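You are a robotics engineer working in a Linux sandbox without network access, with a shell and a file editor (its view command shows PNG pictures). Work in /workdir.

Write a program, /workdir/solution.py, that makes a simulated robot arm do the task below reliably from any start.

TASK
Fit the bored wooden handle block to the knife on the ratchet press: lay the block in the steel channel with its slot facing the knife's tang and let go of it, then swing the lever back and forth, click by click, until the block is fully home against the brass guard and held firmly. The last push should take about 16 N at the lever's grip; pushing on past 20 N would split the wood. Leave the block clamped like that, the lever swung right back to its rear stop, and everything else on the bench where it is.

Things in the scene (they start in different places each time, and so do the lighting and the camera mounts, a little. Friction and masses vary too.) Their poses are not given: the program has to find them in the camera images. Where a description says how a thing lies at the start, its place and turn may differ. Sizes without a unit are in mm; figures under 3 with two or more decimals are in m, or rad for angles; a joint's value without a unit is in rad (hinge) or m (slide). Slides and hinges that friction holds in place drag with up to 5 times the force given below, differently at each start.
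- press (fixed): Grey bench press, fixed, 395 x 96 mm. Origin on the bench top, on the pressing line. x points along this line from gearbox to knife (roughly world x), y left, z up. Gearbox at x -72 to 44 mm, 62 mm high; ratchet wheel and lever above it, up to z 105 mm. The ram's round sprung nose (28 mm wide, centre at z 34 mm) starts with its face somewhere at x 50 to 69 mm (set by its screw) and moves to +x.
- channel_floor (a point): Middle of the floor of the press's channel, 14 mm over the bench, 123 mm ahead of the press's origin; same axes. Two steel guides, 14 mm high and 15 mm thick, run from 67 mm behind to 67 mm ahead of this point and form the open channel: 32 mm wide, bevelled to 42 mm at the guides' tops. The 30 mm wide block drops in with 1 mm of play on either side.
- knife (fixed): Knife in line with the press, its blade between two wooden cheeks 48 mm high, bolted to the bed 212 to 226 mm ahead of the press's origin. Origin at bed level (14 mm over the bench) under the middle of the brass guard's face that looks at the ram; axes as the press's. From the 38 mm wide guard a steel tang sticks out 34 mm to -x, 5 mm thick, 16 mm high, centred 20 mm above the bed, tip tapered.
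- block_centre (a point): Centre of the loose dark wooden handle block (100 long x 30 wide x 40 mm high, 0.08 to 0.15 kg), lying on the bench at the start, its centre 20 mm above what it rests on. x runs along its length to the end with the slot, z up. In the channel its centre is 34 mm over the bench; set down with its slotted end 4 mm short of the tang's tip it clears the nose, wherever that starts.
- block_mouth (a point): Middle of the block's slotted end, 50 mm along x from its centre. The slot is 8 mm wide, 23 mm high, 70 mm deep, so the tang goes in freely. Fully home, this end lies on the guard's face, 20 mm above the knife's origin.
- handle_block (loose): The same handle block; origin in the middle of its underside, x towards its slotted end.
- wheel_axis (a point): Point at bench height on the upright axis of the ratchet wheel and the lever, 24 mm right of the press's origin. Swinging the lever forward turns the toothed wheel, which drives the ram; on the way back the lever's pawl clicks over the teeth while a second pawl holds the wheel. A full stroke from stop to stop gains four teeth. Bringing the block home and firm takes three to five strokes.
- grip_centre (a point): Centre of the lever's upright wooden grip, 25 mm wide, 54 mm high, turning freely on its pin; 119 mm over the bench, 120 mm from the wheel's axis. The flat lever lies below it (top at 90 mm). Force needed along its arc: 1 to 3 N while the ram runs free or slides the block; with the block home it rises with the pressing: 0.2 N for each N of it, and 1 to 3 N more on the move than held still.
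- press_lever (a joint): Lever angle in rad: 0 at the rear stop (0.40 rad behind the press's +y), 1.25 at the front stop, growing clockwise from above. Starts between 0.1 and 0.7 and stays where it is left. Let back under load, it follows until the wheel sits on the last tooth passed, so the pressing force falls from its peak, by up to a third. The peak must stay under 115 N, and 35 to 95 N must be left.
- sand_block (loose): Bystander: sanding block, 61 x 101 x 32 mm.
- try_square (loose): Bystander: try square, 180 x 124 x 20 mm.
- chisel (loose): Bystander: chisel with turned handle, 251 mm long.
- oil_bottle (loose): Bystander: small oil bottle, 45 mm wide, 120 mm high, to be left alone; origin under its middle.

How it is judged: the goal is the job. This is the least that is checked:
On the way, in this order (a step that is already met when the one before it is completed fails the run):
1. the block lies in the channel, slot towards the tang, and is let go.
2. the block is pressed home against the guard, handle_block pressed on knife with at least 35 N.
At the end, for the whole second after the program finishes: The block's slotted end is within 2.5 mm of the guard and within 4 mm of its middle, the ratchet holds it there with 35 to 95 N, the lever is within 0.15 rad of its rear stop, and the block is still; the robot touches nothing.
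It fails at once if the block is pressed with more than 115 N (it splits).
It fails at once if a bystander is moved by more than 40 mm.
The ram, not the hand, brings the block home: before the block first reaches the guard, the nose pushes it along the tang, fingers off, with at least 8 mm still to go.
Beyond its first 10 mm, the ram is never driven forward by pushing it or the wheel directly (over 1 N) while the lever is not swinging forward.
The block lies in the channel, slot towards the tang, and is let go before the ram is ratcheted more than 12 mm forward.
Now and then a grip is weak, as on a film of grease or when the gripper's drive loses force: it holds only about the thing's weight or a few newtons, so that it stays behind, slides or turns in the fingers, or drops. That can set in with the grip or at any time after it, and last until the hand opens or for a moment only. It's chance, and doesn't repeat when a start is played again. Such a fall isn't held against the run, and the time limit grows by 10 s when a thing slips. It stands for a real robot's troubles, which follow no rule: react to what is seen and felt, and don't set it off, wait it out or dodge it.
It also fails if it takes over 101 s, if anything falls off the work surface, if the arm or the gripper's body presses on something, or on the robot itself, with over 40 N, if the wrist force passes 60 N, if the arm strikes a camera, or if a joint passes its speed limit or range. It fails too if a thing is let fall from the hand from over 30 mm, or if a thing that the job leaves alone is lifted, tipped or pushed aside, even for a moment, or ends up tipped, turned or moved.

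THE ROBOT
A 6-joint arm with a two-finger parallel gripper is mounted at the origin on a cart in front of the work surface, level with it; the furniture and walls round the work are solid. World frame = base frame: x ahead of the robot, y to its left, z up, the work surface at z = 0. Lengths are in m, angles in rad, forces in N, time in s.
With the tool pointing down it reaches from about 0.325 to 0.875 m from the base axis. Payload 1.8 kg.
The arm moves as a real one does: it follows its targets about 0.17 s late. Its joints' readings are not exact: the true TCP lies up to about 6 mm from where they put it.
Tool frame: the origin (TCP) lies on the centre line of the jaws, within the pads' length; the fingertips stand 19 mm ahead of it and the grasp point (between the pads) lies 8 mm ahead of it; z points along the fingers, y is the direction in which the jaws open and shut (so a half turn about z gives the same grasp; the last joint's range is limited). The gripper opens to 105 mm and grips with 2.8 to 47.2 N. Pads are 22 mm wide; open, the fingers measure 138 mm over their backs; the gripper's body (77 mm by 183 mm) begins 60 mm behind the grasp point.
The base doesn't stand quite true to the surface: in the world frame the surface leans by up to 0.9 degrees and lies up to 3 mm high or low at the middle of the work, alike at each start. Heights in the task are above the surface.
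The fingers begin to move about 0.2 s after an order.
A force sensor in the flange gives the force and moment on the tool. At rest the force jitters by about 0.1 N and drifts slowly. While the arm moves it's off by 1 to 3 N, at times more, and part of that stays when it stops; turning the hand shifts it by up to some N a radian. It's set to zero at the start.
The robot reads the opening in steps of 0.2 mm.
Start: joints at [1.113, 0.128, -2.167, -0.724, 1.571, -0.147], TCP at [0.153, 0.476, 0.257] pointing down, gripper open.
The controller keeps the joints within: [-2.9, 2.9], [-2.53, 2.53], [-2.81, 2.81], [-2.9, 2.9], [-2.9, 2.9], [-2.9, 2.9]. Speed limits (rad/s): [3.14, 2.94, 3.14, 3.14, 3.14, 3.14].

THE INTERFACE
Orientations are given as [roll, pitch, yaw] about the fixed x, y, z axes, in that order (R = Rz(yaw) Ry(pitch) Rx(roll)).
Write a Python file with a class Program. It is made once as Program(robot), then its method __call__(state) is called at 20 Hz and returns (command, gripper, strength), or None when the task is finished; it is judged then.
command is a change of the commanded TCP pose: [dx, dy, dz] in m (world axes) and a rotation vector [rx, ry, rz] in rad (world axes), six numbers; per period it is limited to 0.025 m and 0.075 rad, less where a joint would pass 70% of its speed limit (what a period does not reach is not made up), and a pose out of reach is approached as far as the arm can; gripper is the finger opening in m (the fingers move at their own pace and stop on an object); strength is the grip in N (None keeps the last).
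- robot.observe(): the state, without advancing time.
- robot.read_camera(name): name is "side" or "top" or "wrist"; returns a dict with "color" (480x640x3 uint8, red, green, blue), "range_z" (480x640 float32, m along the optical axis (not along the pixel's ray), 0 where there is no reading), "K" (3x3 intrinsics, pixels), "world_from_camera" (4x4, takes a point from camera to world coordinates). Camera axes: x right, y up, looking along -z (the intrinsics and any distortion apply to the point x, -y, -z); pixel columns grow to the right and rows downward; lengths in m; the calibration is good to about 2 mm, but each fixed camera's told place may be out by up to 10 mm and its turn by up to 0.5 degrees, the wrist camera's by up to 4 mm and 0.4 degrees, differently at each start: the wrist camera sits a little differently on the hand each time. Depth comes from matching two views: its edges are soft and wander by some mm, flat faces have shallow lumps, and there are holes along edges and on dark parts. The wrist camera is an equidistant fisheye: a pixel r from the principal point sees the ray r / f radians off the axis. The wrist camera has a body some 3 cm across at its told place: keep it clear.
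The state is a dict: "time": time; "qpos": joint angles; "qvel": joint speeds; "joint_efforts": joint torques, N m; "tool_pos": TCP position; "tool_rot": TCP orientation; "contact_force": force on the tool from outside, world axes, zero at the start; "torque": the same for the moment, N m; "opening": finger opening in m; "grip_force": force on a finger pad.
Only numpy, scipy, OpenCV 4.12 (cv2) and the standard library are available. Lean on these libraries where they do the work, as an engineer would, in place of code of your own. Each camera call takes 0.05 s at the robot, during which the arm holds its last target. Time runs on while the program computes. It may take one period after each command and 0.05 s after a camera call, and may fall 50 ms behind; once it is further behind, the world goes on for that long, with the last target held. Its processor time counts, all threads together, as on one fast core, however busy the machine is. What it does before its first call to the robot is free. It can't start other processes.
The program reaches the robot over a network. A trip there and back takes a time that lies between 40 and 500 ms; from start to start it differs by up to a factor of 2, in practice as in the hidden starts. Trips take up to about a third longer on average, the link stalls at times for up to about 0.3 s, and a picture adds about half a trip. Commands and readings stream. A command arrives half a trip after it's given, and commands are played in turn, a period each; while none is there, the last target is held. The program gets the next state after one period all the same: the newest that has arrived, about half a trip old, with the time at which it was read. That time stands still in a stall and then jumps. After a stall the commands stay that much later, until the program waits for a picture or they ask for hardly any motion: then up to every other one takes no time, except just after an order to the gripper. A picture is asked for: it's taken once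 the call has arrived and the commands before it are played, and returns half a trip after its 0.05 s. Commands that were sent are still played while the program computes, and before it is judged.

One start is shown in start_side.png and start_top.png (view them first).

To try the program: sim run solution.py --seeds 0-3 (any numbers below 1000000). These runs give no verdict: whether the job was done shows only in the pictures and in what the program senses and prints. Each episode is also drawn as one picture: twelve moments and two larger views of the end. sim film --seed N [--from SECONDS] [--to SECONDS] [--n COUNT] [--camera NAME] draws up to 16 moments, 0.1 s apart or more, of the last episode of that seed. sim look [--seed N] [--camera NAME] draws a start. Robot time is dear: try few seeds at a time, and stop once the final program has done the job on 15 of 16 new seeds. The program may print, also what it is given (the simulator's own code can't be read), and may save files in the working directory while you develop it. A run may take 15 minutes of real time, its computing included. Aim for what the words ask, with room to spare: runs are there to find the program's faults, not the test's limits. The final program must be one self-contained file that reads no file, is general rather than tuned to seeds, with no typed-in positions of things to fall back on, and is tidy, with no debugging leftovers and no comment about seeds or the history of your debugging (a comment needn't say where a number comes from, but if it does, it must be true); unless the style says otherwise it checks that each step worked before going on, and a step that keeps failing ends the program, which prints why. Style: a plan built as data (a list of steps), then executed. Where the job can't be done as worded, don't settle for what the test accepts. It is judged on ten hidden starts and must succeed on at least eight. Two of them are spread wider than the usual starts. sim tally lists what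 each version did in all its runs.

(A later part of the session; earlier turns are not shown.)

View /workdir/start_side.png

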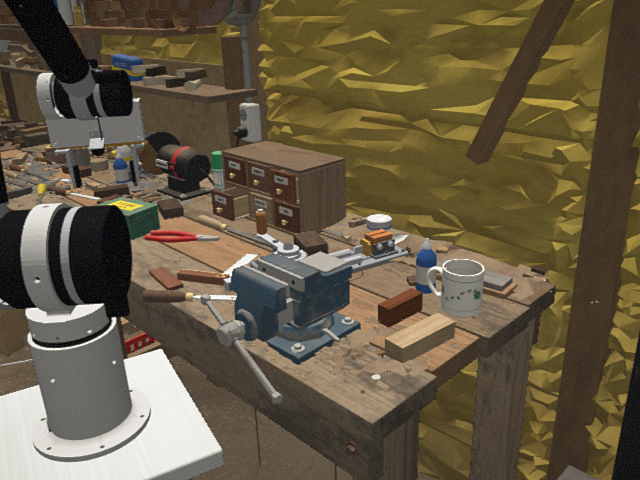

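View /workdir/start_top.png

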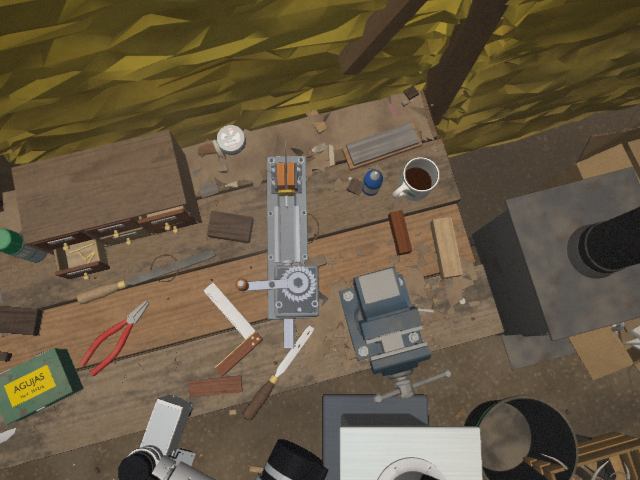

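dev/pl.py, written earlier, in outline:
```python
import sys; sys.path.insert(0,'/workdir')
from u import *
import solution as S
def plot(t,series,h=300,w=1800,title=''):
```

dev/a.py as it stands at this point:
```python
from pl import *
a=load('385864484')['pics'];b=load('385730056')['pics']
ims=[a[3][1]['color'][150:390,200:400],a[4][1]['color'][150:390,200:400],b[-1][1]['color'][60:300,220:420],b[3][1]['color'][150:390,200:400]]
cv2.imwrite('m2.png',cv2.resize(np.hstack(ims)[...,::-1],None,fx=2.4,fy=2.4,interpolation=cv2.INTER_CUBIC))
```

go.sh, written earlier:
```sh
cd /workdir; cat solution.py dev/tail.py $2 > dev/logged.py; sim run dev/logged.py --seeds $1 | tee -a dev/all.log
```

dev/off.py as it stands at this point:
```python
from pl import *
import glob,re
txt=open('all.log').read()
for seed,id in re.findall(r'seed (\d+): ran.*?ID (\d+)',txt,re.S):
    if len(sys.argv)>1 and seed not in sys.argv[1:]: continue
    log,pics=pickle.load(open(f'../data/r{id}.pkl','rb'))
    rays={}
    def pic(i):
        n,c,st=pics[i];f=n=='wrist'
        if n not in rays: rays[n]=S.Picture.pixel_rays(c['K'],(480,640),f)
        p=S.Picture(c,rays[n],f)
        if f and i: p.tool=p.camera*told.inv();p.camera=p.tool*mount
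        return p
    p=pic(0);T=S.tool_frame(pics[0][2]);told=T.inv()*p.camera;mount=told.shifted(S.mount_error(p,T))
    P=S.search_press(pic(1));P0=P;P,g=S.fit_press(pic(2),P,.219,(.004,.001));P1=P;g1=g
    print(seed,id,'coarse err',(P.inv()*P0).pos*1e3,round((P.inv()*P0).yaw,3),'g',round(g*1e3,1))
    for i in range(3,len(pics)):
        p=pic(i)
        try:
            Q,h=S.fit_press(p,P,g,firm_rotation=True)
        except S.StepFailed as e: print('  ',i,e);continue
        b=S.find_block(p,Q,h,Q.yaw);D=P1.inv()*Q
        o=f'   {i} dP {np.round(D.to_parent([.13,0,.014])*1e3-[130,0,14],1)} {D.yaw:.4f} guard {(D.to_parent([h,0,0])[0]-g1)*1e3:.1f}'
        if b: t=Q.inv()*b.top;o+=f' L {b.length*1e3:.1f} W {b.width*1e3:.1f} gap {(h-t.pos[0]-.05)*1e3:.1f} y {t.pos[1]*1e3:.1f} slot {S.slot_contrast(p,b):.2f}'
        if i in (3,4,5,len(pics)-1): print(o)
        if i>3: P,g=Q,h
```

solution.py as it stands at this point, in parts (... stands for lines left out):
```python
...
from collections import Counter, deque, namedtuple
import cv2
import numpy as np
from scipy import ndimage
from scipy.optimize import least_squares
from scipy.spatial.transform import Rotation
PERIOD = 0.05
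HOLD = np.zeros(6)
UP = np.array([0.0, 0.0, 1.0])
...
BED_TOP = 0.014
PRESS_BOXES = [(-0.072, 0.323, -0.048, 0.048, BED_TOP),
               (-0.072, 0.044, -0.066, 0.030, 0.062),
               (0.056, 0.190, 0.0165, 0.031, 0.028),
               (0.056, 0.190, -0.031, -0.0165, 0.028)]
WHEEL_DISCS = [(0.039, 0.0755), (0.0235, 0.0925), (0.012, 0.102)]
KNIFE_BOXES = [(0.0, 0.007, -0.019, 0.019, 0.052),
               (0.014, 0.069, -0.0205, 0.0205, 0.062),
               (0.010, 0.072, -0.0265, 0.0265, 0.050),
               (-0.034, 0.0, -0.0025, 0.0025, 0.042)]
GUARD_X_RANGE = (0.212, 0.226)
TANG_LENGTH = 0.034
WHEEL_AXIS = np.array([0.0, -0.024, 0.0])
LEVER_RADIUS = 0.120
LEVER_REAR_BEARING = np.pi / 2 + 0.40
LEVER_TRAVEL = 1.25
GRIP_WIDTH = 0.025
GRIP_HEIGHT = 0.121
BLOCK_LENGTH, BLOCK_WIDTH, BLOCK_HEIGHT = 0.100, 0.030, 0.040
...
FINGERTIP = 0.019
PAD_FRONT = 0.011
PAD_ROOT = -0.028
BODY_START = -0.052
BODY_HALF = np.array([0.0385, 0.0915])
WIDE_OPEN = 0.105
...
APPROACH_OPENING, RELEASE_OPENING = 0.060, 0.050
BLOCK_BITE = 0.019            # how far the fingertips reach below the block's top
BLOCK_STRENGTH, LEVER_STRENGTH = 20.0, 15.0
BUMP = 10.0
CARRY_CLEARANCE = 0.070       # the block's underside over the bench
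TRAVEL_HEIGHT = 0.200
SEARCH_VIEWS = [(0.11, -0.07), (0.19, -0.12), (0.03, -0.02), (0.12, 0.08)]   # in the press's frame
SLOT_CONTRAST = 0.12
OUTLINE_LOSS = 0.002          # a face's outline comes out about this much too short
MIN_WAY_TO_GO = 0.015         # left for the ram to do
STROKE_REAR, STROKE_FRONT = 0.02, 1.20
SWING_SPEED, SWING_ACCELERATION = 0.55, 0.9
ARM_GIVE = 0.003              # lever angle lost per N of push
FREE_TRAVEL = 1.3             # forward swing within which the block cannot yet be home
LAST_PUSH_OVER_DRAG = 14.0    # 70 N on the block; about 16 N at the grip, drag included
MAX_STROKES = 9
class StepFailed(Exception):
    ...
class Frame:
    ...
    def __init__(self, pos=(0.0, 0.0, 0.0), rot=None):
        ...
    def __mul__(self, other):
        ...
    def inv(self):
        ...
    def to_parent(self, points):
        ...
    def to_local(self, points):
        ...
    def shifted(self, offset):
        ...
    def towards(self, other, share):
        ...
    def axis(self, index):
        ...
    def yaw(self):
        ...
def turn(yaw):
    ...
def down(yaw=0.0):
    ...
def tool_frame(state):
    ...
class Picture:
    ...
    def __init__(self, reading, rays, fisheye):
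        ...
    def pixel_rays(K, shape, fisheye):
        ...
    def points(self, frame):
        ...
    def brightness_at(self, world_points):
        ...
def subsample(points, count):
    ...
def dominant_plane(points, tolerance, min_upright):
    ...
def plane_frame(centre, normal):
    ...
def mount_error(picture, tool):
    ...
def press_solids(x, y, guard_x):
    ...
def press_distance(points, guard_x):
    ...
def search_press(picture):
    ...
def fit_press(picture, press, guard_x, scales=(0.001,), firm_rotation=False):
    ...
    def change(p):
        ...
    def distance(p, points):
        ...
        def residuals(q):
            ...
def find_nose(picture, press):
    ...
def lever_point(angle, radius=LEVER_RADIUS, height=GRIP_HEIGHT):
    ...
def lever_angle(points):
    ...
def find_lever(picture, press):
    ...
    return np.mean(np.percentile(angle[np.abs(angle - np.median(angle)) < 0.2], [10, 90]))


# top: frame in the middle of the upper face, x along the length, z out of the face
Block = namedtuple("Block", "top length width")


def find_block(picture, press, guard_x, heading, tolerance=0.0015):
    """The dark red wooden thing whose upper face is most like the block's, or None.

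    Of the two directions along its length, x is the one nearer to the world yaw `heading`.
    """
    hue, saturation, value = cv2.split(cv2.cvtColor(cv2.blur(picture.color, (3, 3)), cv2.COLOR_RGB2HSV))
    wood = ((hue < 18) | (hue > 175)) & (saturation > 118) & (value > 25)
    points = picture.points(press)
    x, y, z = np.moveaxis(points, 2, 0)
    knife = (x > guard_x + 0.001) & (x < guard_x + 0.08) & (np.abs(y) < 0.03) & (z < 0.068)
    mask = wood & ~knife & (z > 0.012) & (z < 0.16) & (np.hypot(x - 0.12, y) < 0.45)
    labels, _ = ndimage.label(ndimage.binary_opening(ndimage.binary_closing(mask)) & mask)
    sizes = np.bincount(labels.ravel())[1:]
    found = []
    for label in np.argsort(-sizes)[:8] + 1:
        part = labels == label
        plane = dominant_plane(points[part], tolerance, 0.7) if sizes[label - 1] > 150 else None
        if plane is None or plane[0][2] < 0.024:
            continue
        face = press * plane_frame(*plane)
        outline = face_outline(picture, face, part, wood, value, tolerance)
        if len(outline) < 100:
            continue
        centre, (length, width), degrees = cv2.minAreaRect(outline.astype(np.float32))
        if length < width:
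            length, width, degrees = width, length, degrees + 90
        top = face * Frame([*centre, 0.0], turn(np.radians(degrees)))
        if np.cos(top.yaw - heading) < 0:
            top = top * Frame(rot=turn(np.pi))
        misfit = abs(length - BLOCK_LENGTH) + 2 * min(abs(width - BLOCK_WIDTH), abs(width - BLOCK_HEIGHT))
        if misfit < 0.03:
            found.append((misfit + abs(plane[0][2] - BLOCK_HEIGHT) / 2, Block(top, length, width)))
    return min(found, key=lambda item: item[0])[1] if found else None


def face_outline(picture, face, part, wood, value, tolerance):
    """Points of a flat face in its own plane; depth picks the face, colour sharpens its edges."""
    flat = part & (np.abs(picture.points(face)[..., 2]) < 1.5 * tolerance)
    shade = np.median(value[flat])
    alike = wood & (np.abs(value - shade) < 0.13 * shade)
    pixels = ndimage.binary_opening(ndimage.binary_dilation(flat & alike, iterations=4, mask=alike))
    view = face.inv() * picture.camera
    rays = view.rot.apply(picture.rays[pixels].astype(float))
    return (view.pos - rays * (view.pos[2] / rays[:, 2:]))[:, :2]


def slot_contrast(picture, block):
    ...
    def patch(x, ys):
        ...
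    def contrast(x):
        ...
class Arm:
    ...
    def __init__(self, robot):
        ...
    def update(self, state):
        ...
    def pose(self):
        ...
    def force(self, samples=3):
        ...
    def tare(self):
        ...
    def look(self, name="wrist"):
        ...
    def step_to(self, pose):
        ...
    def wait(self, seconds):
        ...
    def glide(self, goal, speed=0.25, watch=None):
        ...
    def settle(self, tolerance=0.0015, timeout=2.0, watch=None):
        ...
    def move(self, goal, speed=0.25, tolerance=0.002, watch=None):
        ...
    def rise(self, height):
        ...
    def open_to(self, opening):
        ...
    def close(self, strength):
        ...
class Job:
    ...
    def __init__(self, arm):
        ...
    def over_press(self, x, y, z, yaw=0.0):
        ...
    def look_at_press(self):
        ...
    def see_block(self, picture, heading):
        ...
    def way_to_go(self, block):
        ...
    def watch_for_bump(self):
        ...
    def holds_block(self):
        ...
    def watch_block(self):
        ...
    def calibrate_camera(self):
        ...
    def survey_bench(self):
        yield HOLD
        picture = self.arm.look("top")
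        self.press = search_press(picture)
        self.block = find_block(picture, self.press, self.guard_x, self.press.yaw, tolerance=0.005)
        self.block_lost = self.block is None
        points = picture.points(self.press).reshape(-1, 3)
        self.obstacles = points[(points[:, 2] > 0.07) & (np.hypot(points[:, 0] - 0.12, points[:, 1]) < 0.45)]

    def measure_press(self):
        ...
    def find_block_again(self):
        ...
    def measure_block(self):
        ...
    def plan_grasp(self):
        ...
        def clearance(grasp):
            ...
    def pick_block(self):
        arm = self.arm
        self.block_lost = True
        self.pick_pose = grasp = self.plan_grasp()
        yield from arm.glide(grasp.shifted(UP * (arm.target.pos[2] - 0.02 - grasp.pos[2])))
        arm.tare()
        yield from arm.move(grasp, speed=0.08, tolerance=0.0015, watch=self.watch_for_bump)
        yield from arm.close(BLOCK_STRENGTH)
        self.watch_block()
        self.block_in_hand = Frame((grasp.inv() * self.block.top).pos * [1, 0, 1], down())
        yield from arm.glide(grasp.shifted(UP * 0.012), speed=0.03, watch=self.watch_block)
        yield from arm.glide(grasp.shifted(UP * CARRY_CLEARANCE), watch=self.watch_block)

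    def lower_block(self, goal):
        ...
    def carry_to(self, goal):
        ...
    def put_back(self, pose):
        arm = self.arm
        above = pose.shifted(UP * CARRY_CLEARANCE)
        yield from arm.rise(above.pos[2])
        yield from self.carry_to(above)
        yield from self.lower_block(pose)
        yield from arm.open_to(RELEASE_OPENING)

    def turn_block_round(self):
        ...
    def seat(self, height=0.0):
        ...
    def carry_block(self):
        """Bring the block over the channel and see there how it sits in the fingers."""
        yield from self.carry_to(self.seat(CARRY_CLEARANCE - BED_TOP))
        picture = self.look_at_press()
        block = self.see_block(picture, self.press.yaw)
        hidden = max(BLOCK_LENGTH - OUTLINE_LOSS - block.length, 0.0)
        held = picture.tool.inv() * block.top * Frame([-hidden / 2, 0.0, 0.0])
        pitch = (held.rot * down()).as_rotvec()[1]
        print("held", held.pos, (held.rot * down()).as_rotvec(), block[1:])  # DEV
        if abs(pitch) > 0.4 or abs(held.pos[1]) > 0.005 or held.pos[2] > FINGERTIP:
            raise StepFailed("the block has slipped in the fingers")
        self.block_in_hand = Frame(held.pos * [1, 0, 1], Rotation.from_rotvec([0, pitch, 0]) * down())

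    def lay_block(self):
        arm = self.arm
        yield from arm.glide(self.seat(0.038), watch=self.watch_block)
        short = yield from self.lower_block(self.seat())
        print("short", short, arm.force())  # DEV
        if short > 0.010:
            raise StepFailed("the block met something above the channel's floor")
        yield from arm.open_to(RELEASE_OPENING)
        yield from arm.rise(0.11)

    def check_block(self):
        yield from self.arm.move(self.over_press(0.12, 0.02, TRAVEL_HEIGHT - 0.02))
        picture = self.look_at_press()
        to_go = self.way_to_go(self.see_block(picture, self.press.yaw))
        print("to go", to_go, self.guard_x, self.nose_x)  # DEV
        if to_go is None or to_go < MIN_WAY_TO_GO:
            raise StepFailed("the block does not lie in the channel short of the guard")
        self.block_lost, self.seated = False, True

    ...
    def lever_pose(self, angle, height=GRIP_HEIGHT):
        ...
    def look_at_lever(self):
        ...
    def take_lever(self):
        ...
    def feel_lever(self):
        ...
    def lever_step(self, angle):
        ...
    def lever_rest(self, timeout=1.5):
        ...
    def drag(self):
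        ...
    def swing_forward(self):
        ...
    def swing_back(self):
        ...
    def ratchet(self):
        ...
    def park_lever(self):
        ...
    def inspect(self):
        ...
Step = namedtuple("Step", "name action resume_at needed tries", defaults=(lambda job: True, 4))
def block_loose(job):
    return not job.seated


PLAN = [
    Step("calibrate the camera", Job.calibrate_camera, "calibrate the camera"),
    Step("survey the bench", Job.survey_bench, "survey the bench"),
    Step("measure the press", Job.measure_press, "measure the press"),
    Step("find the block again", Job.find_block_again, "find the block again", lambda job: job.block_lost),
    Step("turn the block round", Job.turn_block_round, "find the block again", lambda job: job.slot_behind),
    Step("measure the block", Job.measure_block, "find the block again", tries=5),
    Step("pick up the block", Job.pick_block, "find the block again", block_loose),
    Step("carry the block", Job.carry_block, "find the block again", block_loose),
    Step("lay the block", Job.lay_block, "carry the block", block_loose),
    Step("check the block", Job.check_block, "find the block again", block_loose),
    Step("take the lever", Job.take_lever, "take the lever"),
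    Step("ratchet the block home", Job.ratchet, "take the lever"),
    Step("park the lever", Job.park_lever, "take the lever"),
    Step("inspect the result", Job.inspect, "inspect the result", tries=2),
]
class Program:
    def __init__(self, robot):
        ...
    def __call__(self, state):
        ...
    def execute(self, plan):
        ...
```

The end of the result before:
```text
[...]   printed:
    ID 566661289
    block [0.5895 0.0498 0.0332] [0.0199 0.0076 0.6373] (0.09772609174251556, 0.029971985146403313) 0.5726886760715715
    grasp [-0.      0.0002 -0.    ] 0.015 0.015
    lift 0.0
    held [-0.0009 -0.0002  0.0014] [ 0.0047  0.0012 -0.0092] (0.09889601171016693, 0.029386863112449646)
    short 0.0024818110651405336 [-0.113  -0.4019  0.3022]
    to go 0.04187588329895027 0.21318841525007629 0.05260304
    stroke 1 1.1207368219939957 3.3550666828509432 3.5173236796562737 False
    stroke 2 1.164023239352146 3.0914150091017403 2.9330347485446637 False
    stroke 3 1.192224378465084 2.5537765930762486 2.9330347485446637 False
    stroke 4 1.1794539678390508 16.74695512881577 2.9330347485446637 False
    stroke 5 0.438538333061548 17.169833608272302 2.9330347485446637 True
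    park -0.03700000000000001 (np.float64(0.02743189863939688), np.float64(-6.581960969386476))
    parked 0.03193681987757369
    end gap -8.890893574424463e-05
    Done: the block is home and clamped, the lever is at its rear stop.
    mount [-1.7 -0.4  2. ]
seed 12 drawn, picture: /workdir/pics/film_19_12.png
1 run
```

```bash
cd /workdir/dev; python3 pl.py 566661289 17 62; cat > a.py <<'E'
from pl import *
import re
c=load('385730056')['pics'][-1][1]
h=cv2.cvtColor(cv2.blur(c['color'],(3,3)),cv2.COLOR_RGB2HSV);P=cloud(c,True)
print(h[125:250:6,324]);print(P[125:250:6,324,2])
cv2.imwrite('m2.png',cv2.resize(np.hstack([c['color'][...,::-1][90:290,260:400],hm(P[90:290,260:400,2],.04,.06)]),None,fx=4,fy=4,interpolation=0))
txt=open('all.log').read()
for seed,id in re.findall(r'seed (\d+): ran.*?ID (\d+)',txt,re.S):
    pics=load(id)['pics'];c=pics[3][1];h=cv2.cvtColor(cv2.blur(c['color'],(3,3)),cv2.COLOR_RGB2HSV)
    print(seed,np.percentile(h[235:310,292:306].reshape(-1,3),[2,50,98],axis=0).astype(int).tolist())
E
python3 a.py
```

View /workdir/dev/m2.png

View /workdir/dev/m.png

```text
[[  9 137 130]
 [  9 136 131]
 [  9 135 130]
 [  8 133 130]
 [  8 132 131]
 [  8 132 131]
 [  9 130 131]
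 [  8 128 131]
 [  8 128 131]
 [  8 127 130]
 [  8 126 130]
 [  8 126 130]
 [  8 124 130]
 [  8 124 130]
 [  8 124 130]
 [  8 124 130]
 [  8 122 130]
 [  8 121 129]
 [  8 119 129]
 [  8 119 129]
 [  8 117 129]]
[0.0499 0.0488 0.0479 0.0489 0.0484 0.0493 0.0508 0.0495 0.0492 0.0504 0.0496 0.0499 0.0501 0.051  0.0494 0.049  0.0486 0.0495 0.0489 0.0496 0.0497]
0 [[11, 164, 101], [12, 168, 107], [12, 170, 108]]
1 [[11, 155, 105], [12, 163, 119], [12, 169, 122]]
2 [[10, 168, 102], [11, 170, 108], [11, 172, 115]]
3 [[10, 164, 119], [11, 167, 129], [12, 169, 141]]
4 [[10, 157, 154], [11, 158, 158], [11, 160, 161]]
5 [[11, 155, 117], [11, 158, 123], [12, 159, 126]]
6 [[11, 165, 117], [11, 169, 120], [12, 170, 129]]
7 [[10, 169, 111], [11, 172, 123], [11, 175, 130]]
8 [[10, 155, 127], [10, 157, 130], [11, 159, 134]]
9 [[10, 153, 133], [10, 156, 135], [11, 159, 139]]
10 [[10, 173, 113], [11, 175, 115], [12, 177, 116]]
11 [[11, 170, 118], [11, 173, 120], [11, 174, 124]]
12 [[11, 165, 102], [12, 168, 104], [12, 171, 108]]
13 [[10, 165, 126], [11, 167, 131], [11, 169, 135]]
14 [[12, 158, 105], [12, 162, 111], [13, 165, 114]]
15 [[10, 157, 117], [11, 160, 120], [11, 162, 126]]
12 [[11, 165, 102], [12, 168, 104], [12, 171, 108]]
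```

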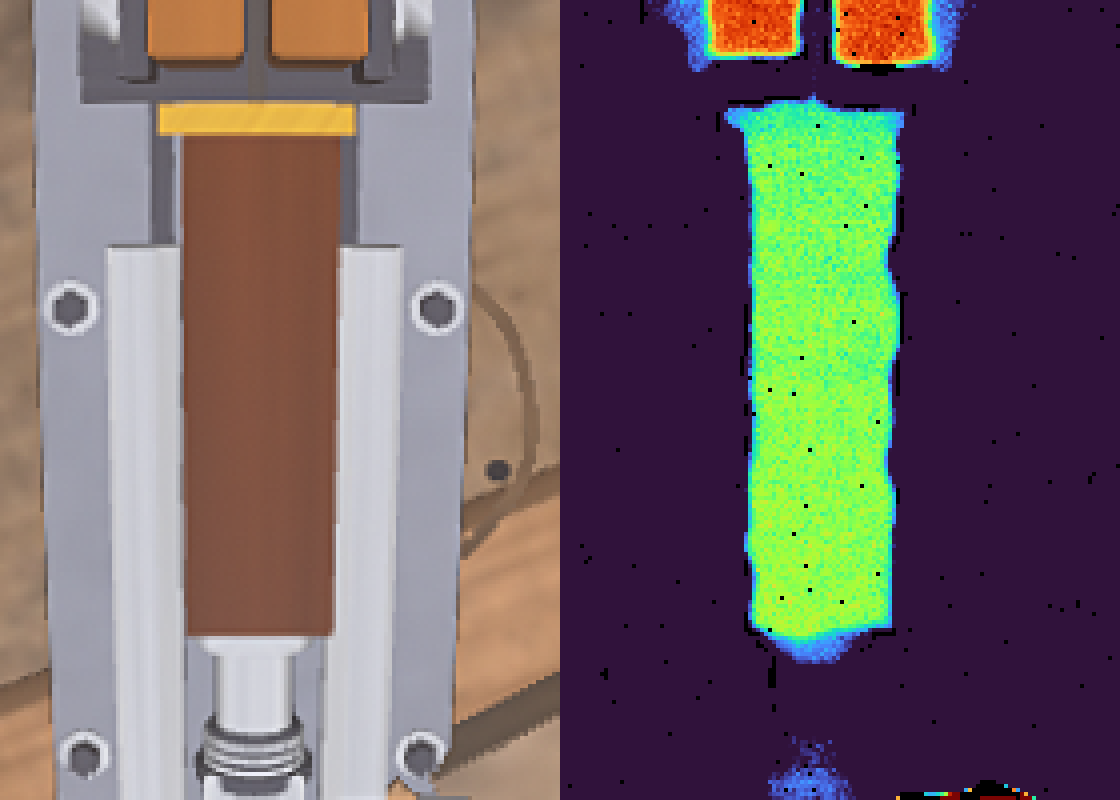

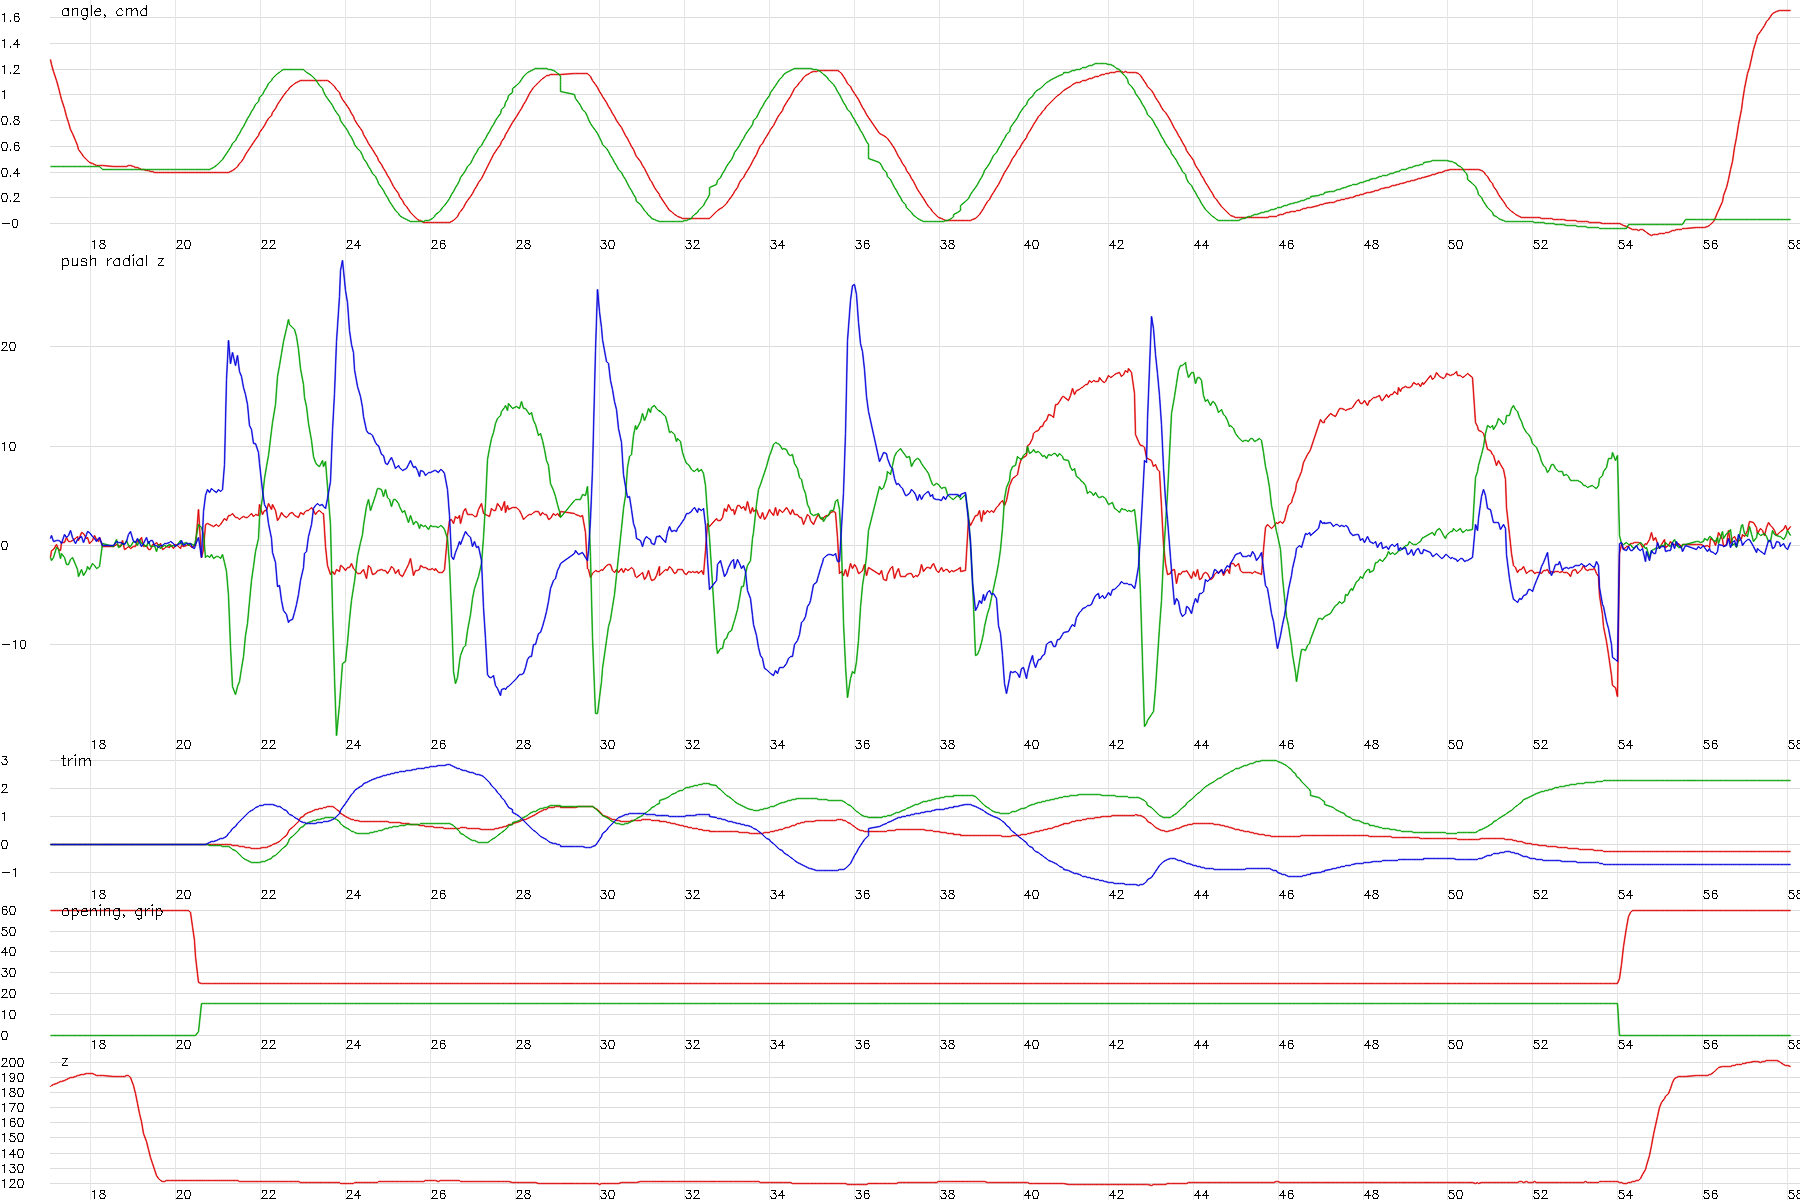

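```bash
cd /workdir; cat > dev/edit3.py <<'E'
s=open('/workdir/solution.py').read()
def rep(a,b):
    global s
    assert s.count(a)==1,(s.count(a),a)
    s=s.replace(a,b)
rep('''    hue, saturation, value = cv2.split(cv2.cvtColor(cv2.blur(picture.color, (3, 3)), cv2.COLOR_RGB2HSV))
    wood = ((hue < 18) | (hue > 175)) & (saturation > 118) & (value > 25)
''','''    hsv = cv2.cvtColor(cv2.blur(picture.color, (3, 3)), cv2.COLOR_RGB2HSV)
    hue, saturation, value = cv2.split(hsv)
    wood = ((hue < 18) | (hue > 175)) & (saturation > least_saturation) & (value > 25)
''')
rep("def find_block(picture, press, guard_x, heading, tolerance=0.0015):","def find_block(picture, press, guard_x, heading, tolerance=0.0015, least_saturation=90):")
rep("part, wood, value, tolerance)\n        if","part, wood, hsv, tolerance)\n        if")
rep("def face_outline(picture, face, part, wood, value, tolerance):","def face_outline(picture, face, part, wood, hsv, tolerance):")
rep('''    shade = np.median(value[flat])
    alike = wood & (np.abs(value - shade) < 0.13 * shade)
''','''    _, saturation, shade = np.median(hsv[flat], axis=0)
    alike = wood & (hsv[..., 1] > 0.78 * saturation) & (np.abs(hsv[..., 2] - shade) < 0.13 * shade)
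''')
rep("self.block = find_block(picture, self.press, self.guard_x, self.press.yaw, tolerance=0.005)","self.block = find_block(picture, self.press, self.guard_x, self.press.yaw,\n                                tolerance=0.005, least_saturation=115)")
rep('''        yield from arm.glide(grasp.shifted(UP * 0.012), speed=0.03, watch=self.watch_block)
        yield from arm.glide(grasp.shifted(UP * CARRY_CLEARANCE), watch=self.watch_block)
''','''        yield from arm.move(grasp.shifted(UP * 0.02), speed=0.04, tolerance=0.004, watch=self.watch_block)
        gripped = self.block_in_hand
        self.see_block_in_hand(arm.look())
        slip = gripped.inv() * self.block_in_hand
        if abs(slip.pos[2]) > 0.005 or slip.rot.magnitude() > 0.15 or arm.state["grip_force"] < BLOCK_STRENGTH / 2:
            raise StepFailed("the grip on the block is not firm")
        yield from arm.glide(grasp.shifted(UP * CARRY_CLEARANCE), watch=self.watch_block)

    def see_block_in_hand(self, picture):
        """The jaws centre and square the block; its place along them and its pitch are measured."""
        block = self.see_block(picture, picture.tool.yaw)
        hidden = max(BLOCK_LENGTH - OUTLINE_LOSS - block.length, 0.0)
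        held = picture.tool.inv() * block.top * Frame([-hidden / 2, 0.0, 0.0])
        pitch = (held.rot * down()).as_rotvec()[1]
        print("held", held.pos, (held.rot * down()).as_rotvec(), block[1:])  # DEV
        if abs(pitch) > 0.4 or abs(held.pos[1]) > 0.005 or held.pos[2] > FINGERTIP:
            raise StepFailed("the block has slipped in the fingers")
        self.block_in_hand = Frame(held.pos * [1, 0, 1], Rotation.from_rotvec([0, pitch, 0]) * down())
''')
a=s.index("        picture = self.look_at_press()\n        block = self.see_block(picture, self.press.yaw)\n        hidden");b=s.index("    def lay_block")
s=s[:a]+"        self.see_block_in_hand(self.look_at_press())\n\n"+s[b:]
rep('''        above = pose.shifted(UP * CARRY_CLEARANCE)
        yield from arm.rise(above.pos[2])
        yield from self.carry_to(above)
        yield from self.lower_block(pose)
''','''        away = pose.inv() * arm.target
        if np.linalg.norm(away.pos[:2]) > 0.005 or away.rot.magnitude() > 0.05:
            above = pose.shifted(UP * CARRY_CLEARANCE)
            yield from arm.rise(above.pos[2])
            yield from self.carry_to(above)
        yield from self.lower_block(pose)
''')
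open('/workdir/solution.py','w').write(s)
E
python3 dev/edit3.py; cd dev; python3 off.py 1 9 11 12 14 | cut -c1-120; cd ..
for p in "6 -0.15" "7 -0.001"; do set -- $p; (cat dev/fault.py; echo "DROP_Y=$2") > dev/f.py; bash dev/go.sh $1 dev/f.py; done
cat > dev/f2.py <<'E'

def _flip(job):
    yield from job.turn_block_round()
    job.block_lost=True
PLAN.insert(6,Step("dev flip",_flip,"find the block again",lambda j: not hasattr(j,'fl')))
def _fail(job):
    job.fl=1
    raise StepFailed("dev flipped")
    yield
PLAN.insert(7,Step("dev fail",_fail,"find the block again",lambda j: not hasattr(j,'fl')))
E
bash dev/go.sh 8 dev/f2.py
```

```text
1 75429456 coarse err [-8.2057  9.6553 -0.5548] 0.023 g 217.4
   3 dP [-0.3  0.1  1.1] -0.0016 guard -1.5 L 98.8 W 31.0 gap 32.6 y -216.6 slot 0.39
   4 dP [ 0.4 -0.2  0.1] -0.0001 guard 0.1 L 99.3 W 29.5 gap 41.4 y 0.0 slot 0.38
   5 dP [ 0.2 -0.3  0. ] -0.0005 guard 0.0 L 98.9 W 28.6 gap 40.9 y 0.7 slot 0.27
   8 dP [ 0.1 -0.   0. ] -0.0016 guard -0.4 L 98.0 W 28.5 gap 0.6 y -0.4 slot 0.04
9 385730056 coarse err [ 9.2094 -0.1098 -2.6344] 0.012 g 214.8
   3 dP [0.  0.1 0.4] -0.0006 guard -1.9 L 99.2 W 30.7 gap -4.9 y -206.6 slot 0.29
   4 dP [-0.1 -0.4 -0.3] -0.0000 guard -0.2 L 99.0 W 29.3 gap 42.0 y -0.2 slot 0.28
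   5 dP [ 0.8 -0.  -0.1] -0.0003 guard -0.5 L 99.4 W 28.3 gap 39.9 y -1.2 slot 0.23
   8 dP [ 0.3 -0.2 -0. ] -0.0003 guard -0.5 L 97.1 W 28.8 gap 0.4 y -1.2 slot 0.01
11 385864484 coarse err [-8.5614  1.414  -1.2113] -0.006 g 225.9
   3 dP [ 0.5  0.8 -0.5] 0.0002 guard -0.9 L 99.1 W 30.4 gap 46.7 y -157.4 slot 0.27
   4 dP [ 0.4  0.5 -0.5] 0.0003 guard -0.9 L 99.5 W 29.3 gap 46.7 y -157.2 slot 0.27
   5 dP [ 0.7  0.4 -0.2] 0.0005 guard -0.4 L 99.3 W 29.3 gap 41.1 y -0.5 slot 0.29
   9 dP [ 0.4 -0.1 -0.1] 0.0039 guard 0.3 L 98.5 W 28.4 gap 1.1 y 0.6 slot 0.04
12 441862772 coarse err [3.2226 4.3088 0.5211] 0.008 g 213.5
   3 dP [ 0.4 -0.3  1.3] -0.0001 guard -1.3 L 97.4 W 29.4 gap -28.7 y -229.7 slot 0.57
   4 dP [ 0.4 -0.7 -0.3] 0.0000 guard 0.3 L 98.8 W 29.3 gap 41.8 y 0.7 slot 0.58
   5 dP [ 0.5 -0.2 -0.1] -0.0001 guard 0.3 L 97.4 W 28.1 gap 41.9 y -0.6 slot 0.53
   9 dP [ 0.9 -0.3  0. ] 0.0005 guard -1.1 L 97.2 W 27.9 gap -0.7 y -0.6 slot 0.02
14 443565615 coarse err [-0.262   9.2366 -1.1606] 0.013 g 220.7
   3 dP [ 0.3 -0.8  1.5] -0.0003 guard 0.2 L 98.4 W 29.4 gap 98.7 y -209.6 slot 0.45
   4 dP [ 0.3 -0.2 -0.3] 0.0001 guard 0.2 L 98.6 W 29.3 gap 42.0 y 0.9 slot 0.45
   5 dP [ 0.4 -0.4 -0.1] 0.0002 guard 0.4 L 97.6 W 28.4 gap 40.5 y 0.7 slot 0.31
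   8 dP [ 0.1 -0.1  0.1] 0.0002 guard -1.0 L 97.4 W 28.6 gap -0.5 y 0.6 slot 0.04
12 566661289 coarse err [3.2218 3.9649 0.4757] 0.011 g 213.7
   3 dP [ 0.7 -0.2  1.2] 0.0003 guard -1.7 L 97.8 W 29.2 gap -29.6 y -229.7 slot 0.57
   4 dP [ 0.1 -0.6 -0.3] 0.0001 guard 0.1 L 98.8 W 29.4 gap 41.7 y 0.6 slot 0.58
   5 dP [ 0.6 -0.4 -0.2] 0.0002 guard 0.2 L 98.0 W 28.1 gap 41.8 y -0.4 slot 0.55
   8 dP [ 0.7 -0.  -0. ] 0.0015 guard -1.0 L 97.3 W 28.1 gap -0.1 y -1.2 slot 0.01
seed 6: ran (84.94 s, 0.69 s of it while the program computed)
  peaks (forces smoothed over 0.04 s; joint_speed as a share of its limit): {'wrist_N': 32.05, 'joint_speed': 0.4}
  printed:
    ID 687782698
    block [0.6511 0.0999 0.0317] [0.0165 0.011  0.4274] (0.09868993610143661, 0.030091362074017525) 0.5107558940753116
    grasp [-0.0001  0.0002 -0.    ] 0.015 0.015
    8.7 s, pick up the block: the block is not between the fingers
    block [0.6504 0.1005 0.0318] [0.0154 0.0123 0.4281] (0.0991303101181984, 0.030078360810875893) 0.5005398365901015
    grasp [-0.0001  0.0002 -0.    ] 0.015 0.015
    held [ 0.0001 -0.0003  0.0008] [ 0.0028  0.0026 -0.0063] (0.09953276813030243, 0.029846398159861565)
    lift 0.0
    18.7 s, carry the block: the block is not between the fingers
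    block [0.6572 0.1055 0.0317] [0.0107 0.0092 0.4837] (0.09929461777210236, 0.03034074604511261) 0.517771778701662
    grasp [-0.0001  0.0001 -0.    ] 0.015 0.015
    held [-0.0005 -0.0002  0.0008] [-0.0031  0.0038 -0.0047] (0.09991191327571869, 0.02984997071325779)
    lift 0.0
    DROP 28.35 [ 0.206  -0.1448  0.1106]
    28.8 s, carry the block: the block is not between the fingers
    block [0.6243 0.1463 0.0326] [0.0103 0.0106 0.3941] (0.0988512709736824, 0.02966604009270668) 0.5424763438809844
    grasp [-0.0001  0.0001 -0.    ] 0.015 0.015
    held [-0.0002 -0.0003  0.0008] [-0.0014  0.0022 -0.0058] (0.09978236258029938, 0.029807306826114655)
    lift 0.0
    held [-0.0001 -0.0003  0.0008] [ 0.0006  0.0026 -0.0002] (0.09974022209644318, 0.029513532295823097)
    short 0.002992842298597124 [-0.6084 -3.5182  0.7128]
    to go 0.041461753061831544 0.2174550285543643 0.06848759
    stroke 1 1.1240877222641124 2.6607547813057737 2.547561775667723 False
    stroke 2 1.1880552530672603 1.8291221455151727 2.7319661438239047 False
    stroke 3 1.190721082961324 4.018595112363865 2.7319661438239047 False
    WEAK 66.8667
    67.1 s, ratchet the block home: the fingers do not hold the lever's grip
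    stroke 5 0.9483533245364308 16.919361844192135 2.7319661438239047 True
    park -0.002499999999999999 (np.float64(0.014081878257093505), np.float64(-2.024727580858936))
    parked 0.030169169284930977
    end gap 0.0006373874257334794
    Done: the block is home and clamped, the lever is at its rear stop.
    mount [ 0.3 -1.8  1.6]
seed 6 drawn, picture: /workdir/pics/film_20_6.png
1 run
seed 7: ran (41.13 s, 0.81 s of it while the program computed)
  peaks (forces smoothed over 0.04 s; joint_speed as a share of its limit): {'wrist_N': 6.36, 'joint_speed': 0.43}
  printed:
    ID 789079673
    block [0.632  0.0639 0.0312] [0.0065 0.0069 0.6198] (0.09932351112365723, 0.029959043487906456) 0.5629635534990958
    grasp [-0.      0.0001 -0.    ] 0.015 0.015
    held [ 0.0001 -0.      0.0007] [-0.0051  0.004  -0.0003] (0.09958624094724655, 0.030232815071940422)
    lift 0.02259776168069084
    DROP 12.0917 [0.1302 0.     0.1152]
    12.6 s, carry the block: the block is not between the fingers
    block [0.5822 0.2836 0.0507] [ 0.5428  0.009  -0.0422] (0.09945520013570786, 0.02968345209956169) 0.510787319917299
    grasp [-0.0002  0.0049 -0.0014] 0.015 0.015
    19.4 s, pick up the block: the block is not between the fingers
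    block [0.5823 0.2833 0.0509] [ 0.5382  0.0138 -0.0443] (0.09925637394189835, 0.02976956218481064) 0.5196212243418388
    grasp [-0.0002  0.0049 -0.0013] 0.015 0.015
    26.3 s, pick up the block: the block is not between the fingers
    block [0.5822 0.2831 0.0509] [ 0.5181  0.0079 -0.0415] (0.09948236495256424, 0.0296061709523201) 0.5166691505267371
    grasp [-0.0002  0.0047 -0.0012] 0.015 0.015
    33.0 s, pick up the block: the block is not between the fingers
    block [0.5824 0.2829 0.051 ] [ 0.4988  0.0158 -0.0424] (0.09926394373178482, 0.029478300362825394) 0.4958992408417931
    grasp [-0.0002  0.0045 -0.0012] 0.015 0.015
    39.7 s, pick up the block: the block is not between the fingers
    Giving up: 'pick up the block' failed 4 times.
    mount [ 0.5  0.9 -0.4]
seed 7 drawn, picture: /workdir/pics/film_21_7.png
1 run
seed 8: ran (81.61 s, 0.4 s of it while the program computed)
  peaks (forces smoothed over 0.04 s; joint_speed as a share of its limit): {'wrist_N': 6.27, 'joint_speed': 0.44}
  printed:
    ID 835062857
    block [0.5766 0.0427 0.032 ] [ 0.0202  0.0123 -0.1017] (0.09865136444568634, 0.03017510659992695) 0.5807036036005321
    grasp [-0.0001  0.0002 -0.    ] 0.015 0.015
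    held [-0.0003  0.0001  0.001 ] [ 0.0011 -0.0011 -0.0052] (0.09951378405094147, 0.029925066977739334)
    lift 0.0
    17.8 s, dev fail: dev flipped
    block [0.5787 0.0422 0.0319] [0.0199 0.0027 0.8384] (0.09923184663057327, 0.0293950866907835) 0.017043282147423785
    24.3 s, measure the block: there is no slot in the block's far end
    block [0.5784 0.0419 0.0318] [0.0161 0.0023 0.8342] (0.09890404343605042, 0.029350552707910538) 0.016496261082998735
    25.5 s, measure the block: there is no slot in the block's far end
    grasp [ 0.03    0.0001 -0.    ] 0.015 -0.0010472471358723145
    held [-0.0293 -0.0003  0.0011] [0.0005 0.0041 0.0052] (0.07430407404899597, 0.02954738959670067)
    lift 0.026350550585491257
    42.7 s, turn the block round: the arm does not reach its goal
    lift 0.024558407938097337
    52.1 s, find the block again: the arm does not reach its goal
    lift 0.024558407938097344
    61.4 s, find the block again: the arm does not reach its goal
    lift 0.024558407938097337
    70.8 s, find the block again: the arm does not reach its goal
    lift 0.024558407938097337
    80.1 s, find the block again: the arm does not reach its goal
    Giving up: 'find the block again' failed 4 times.
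    mount [ 1.   1.1 -0.2]
seed 8 drawn, picture: /workdir/pics/film_22_8.png
1 run
```

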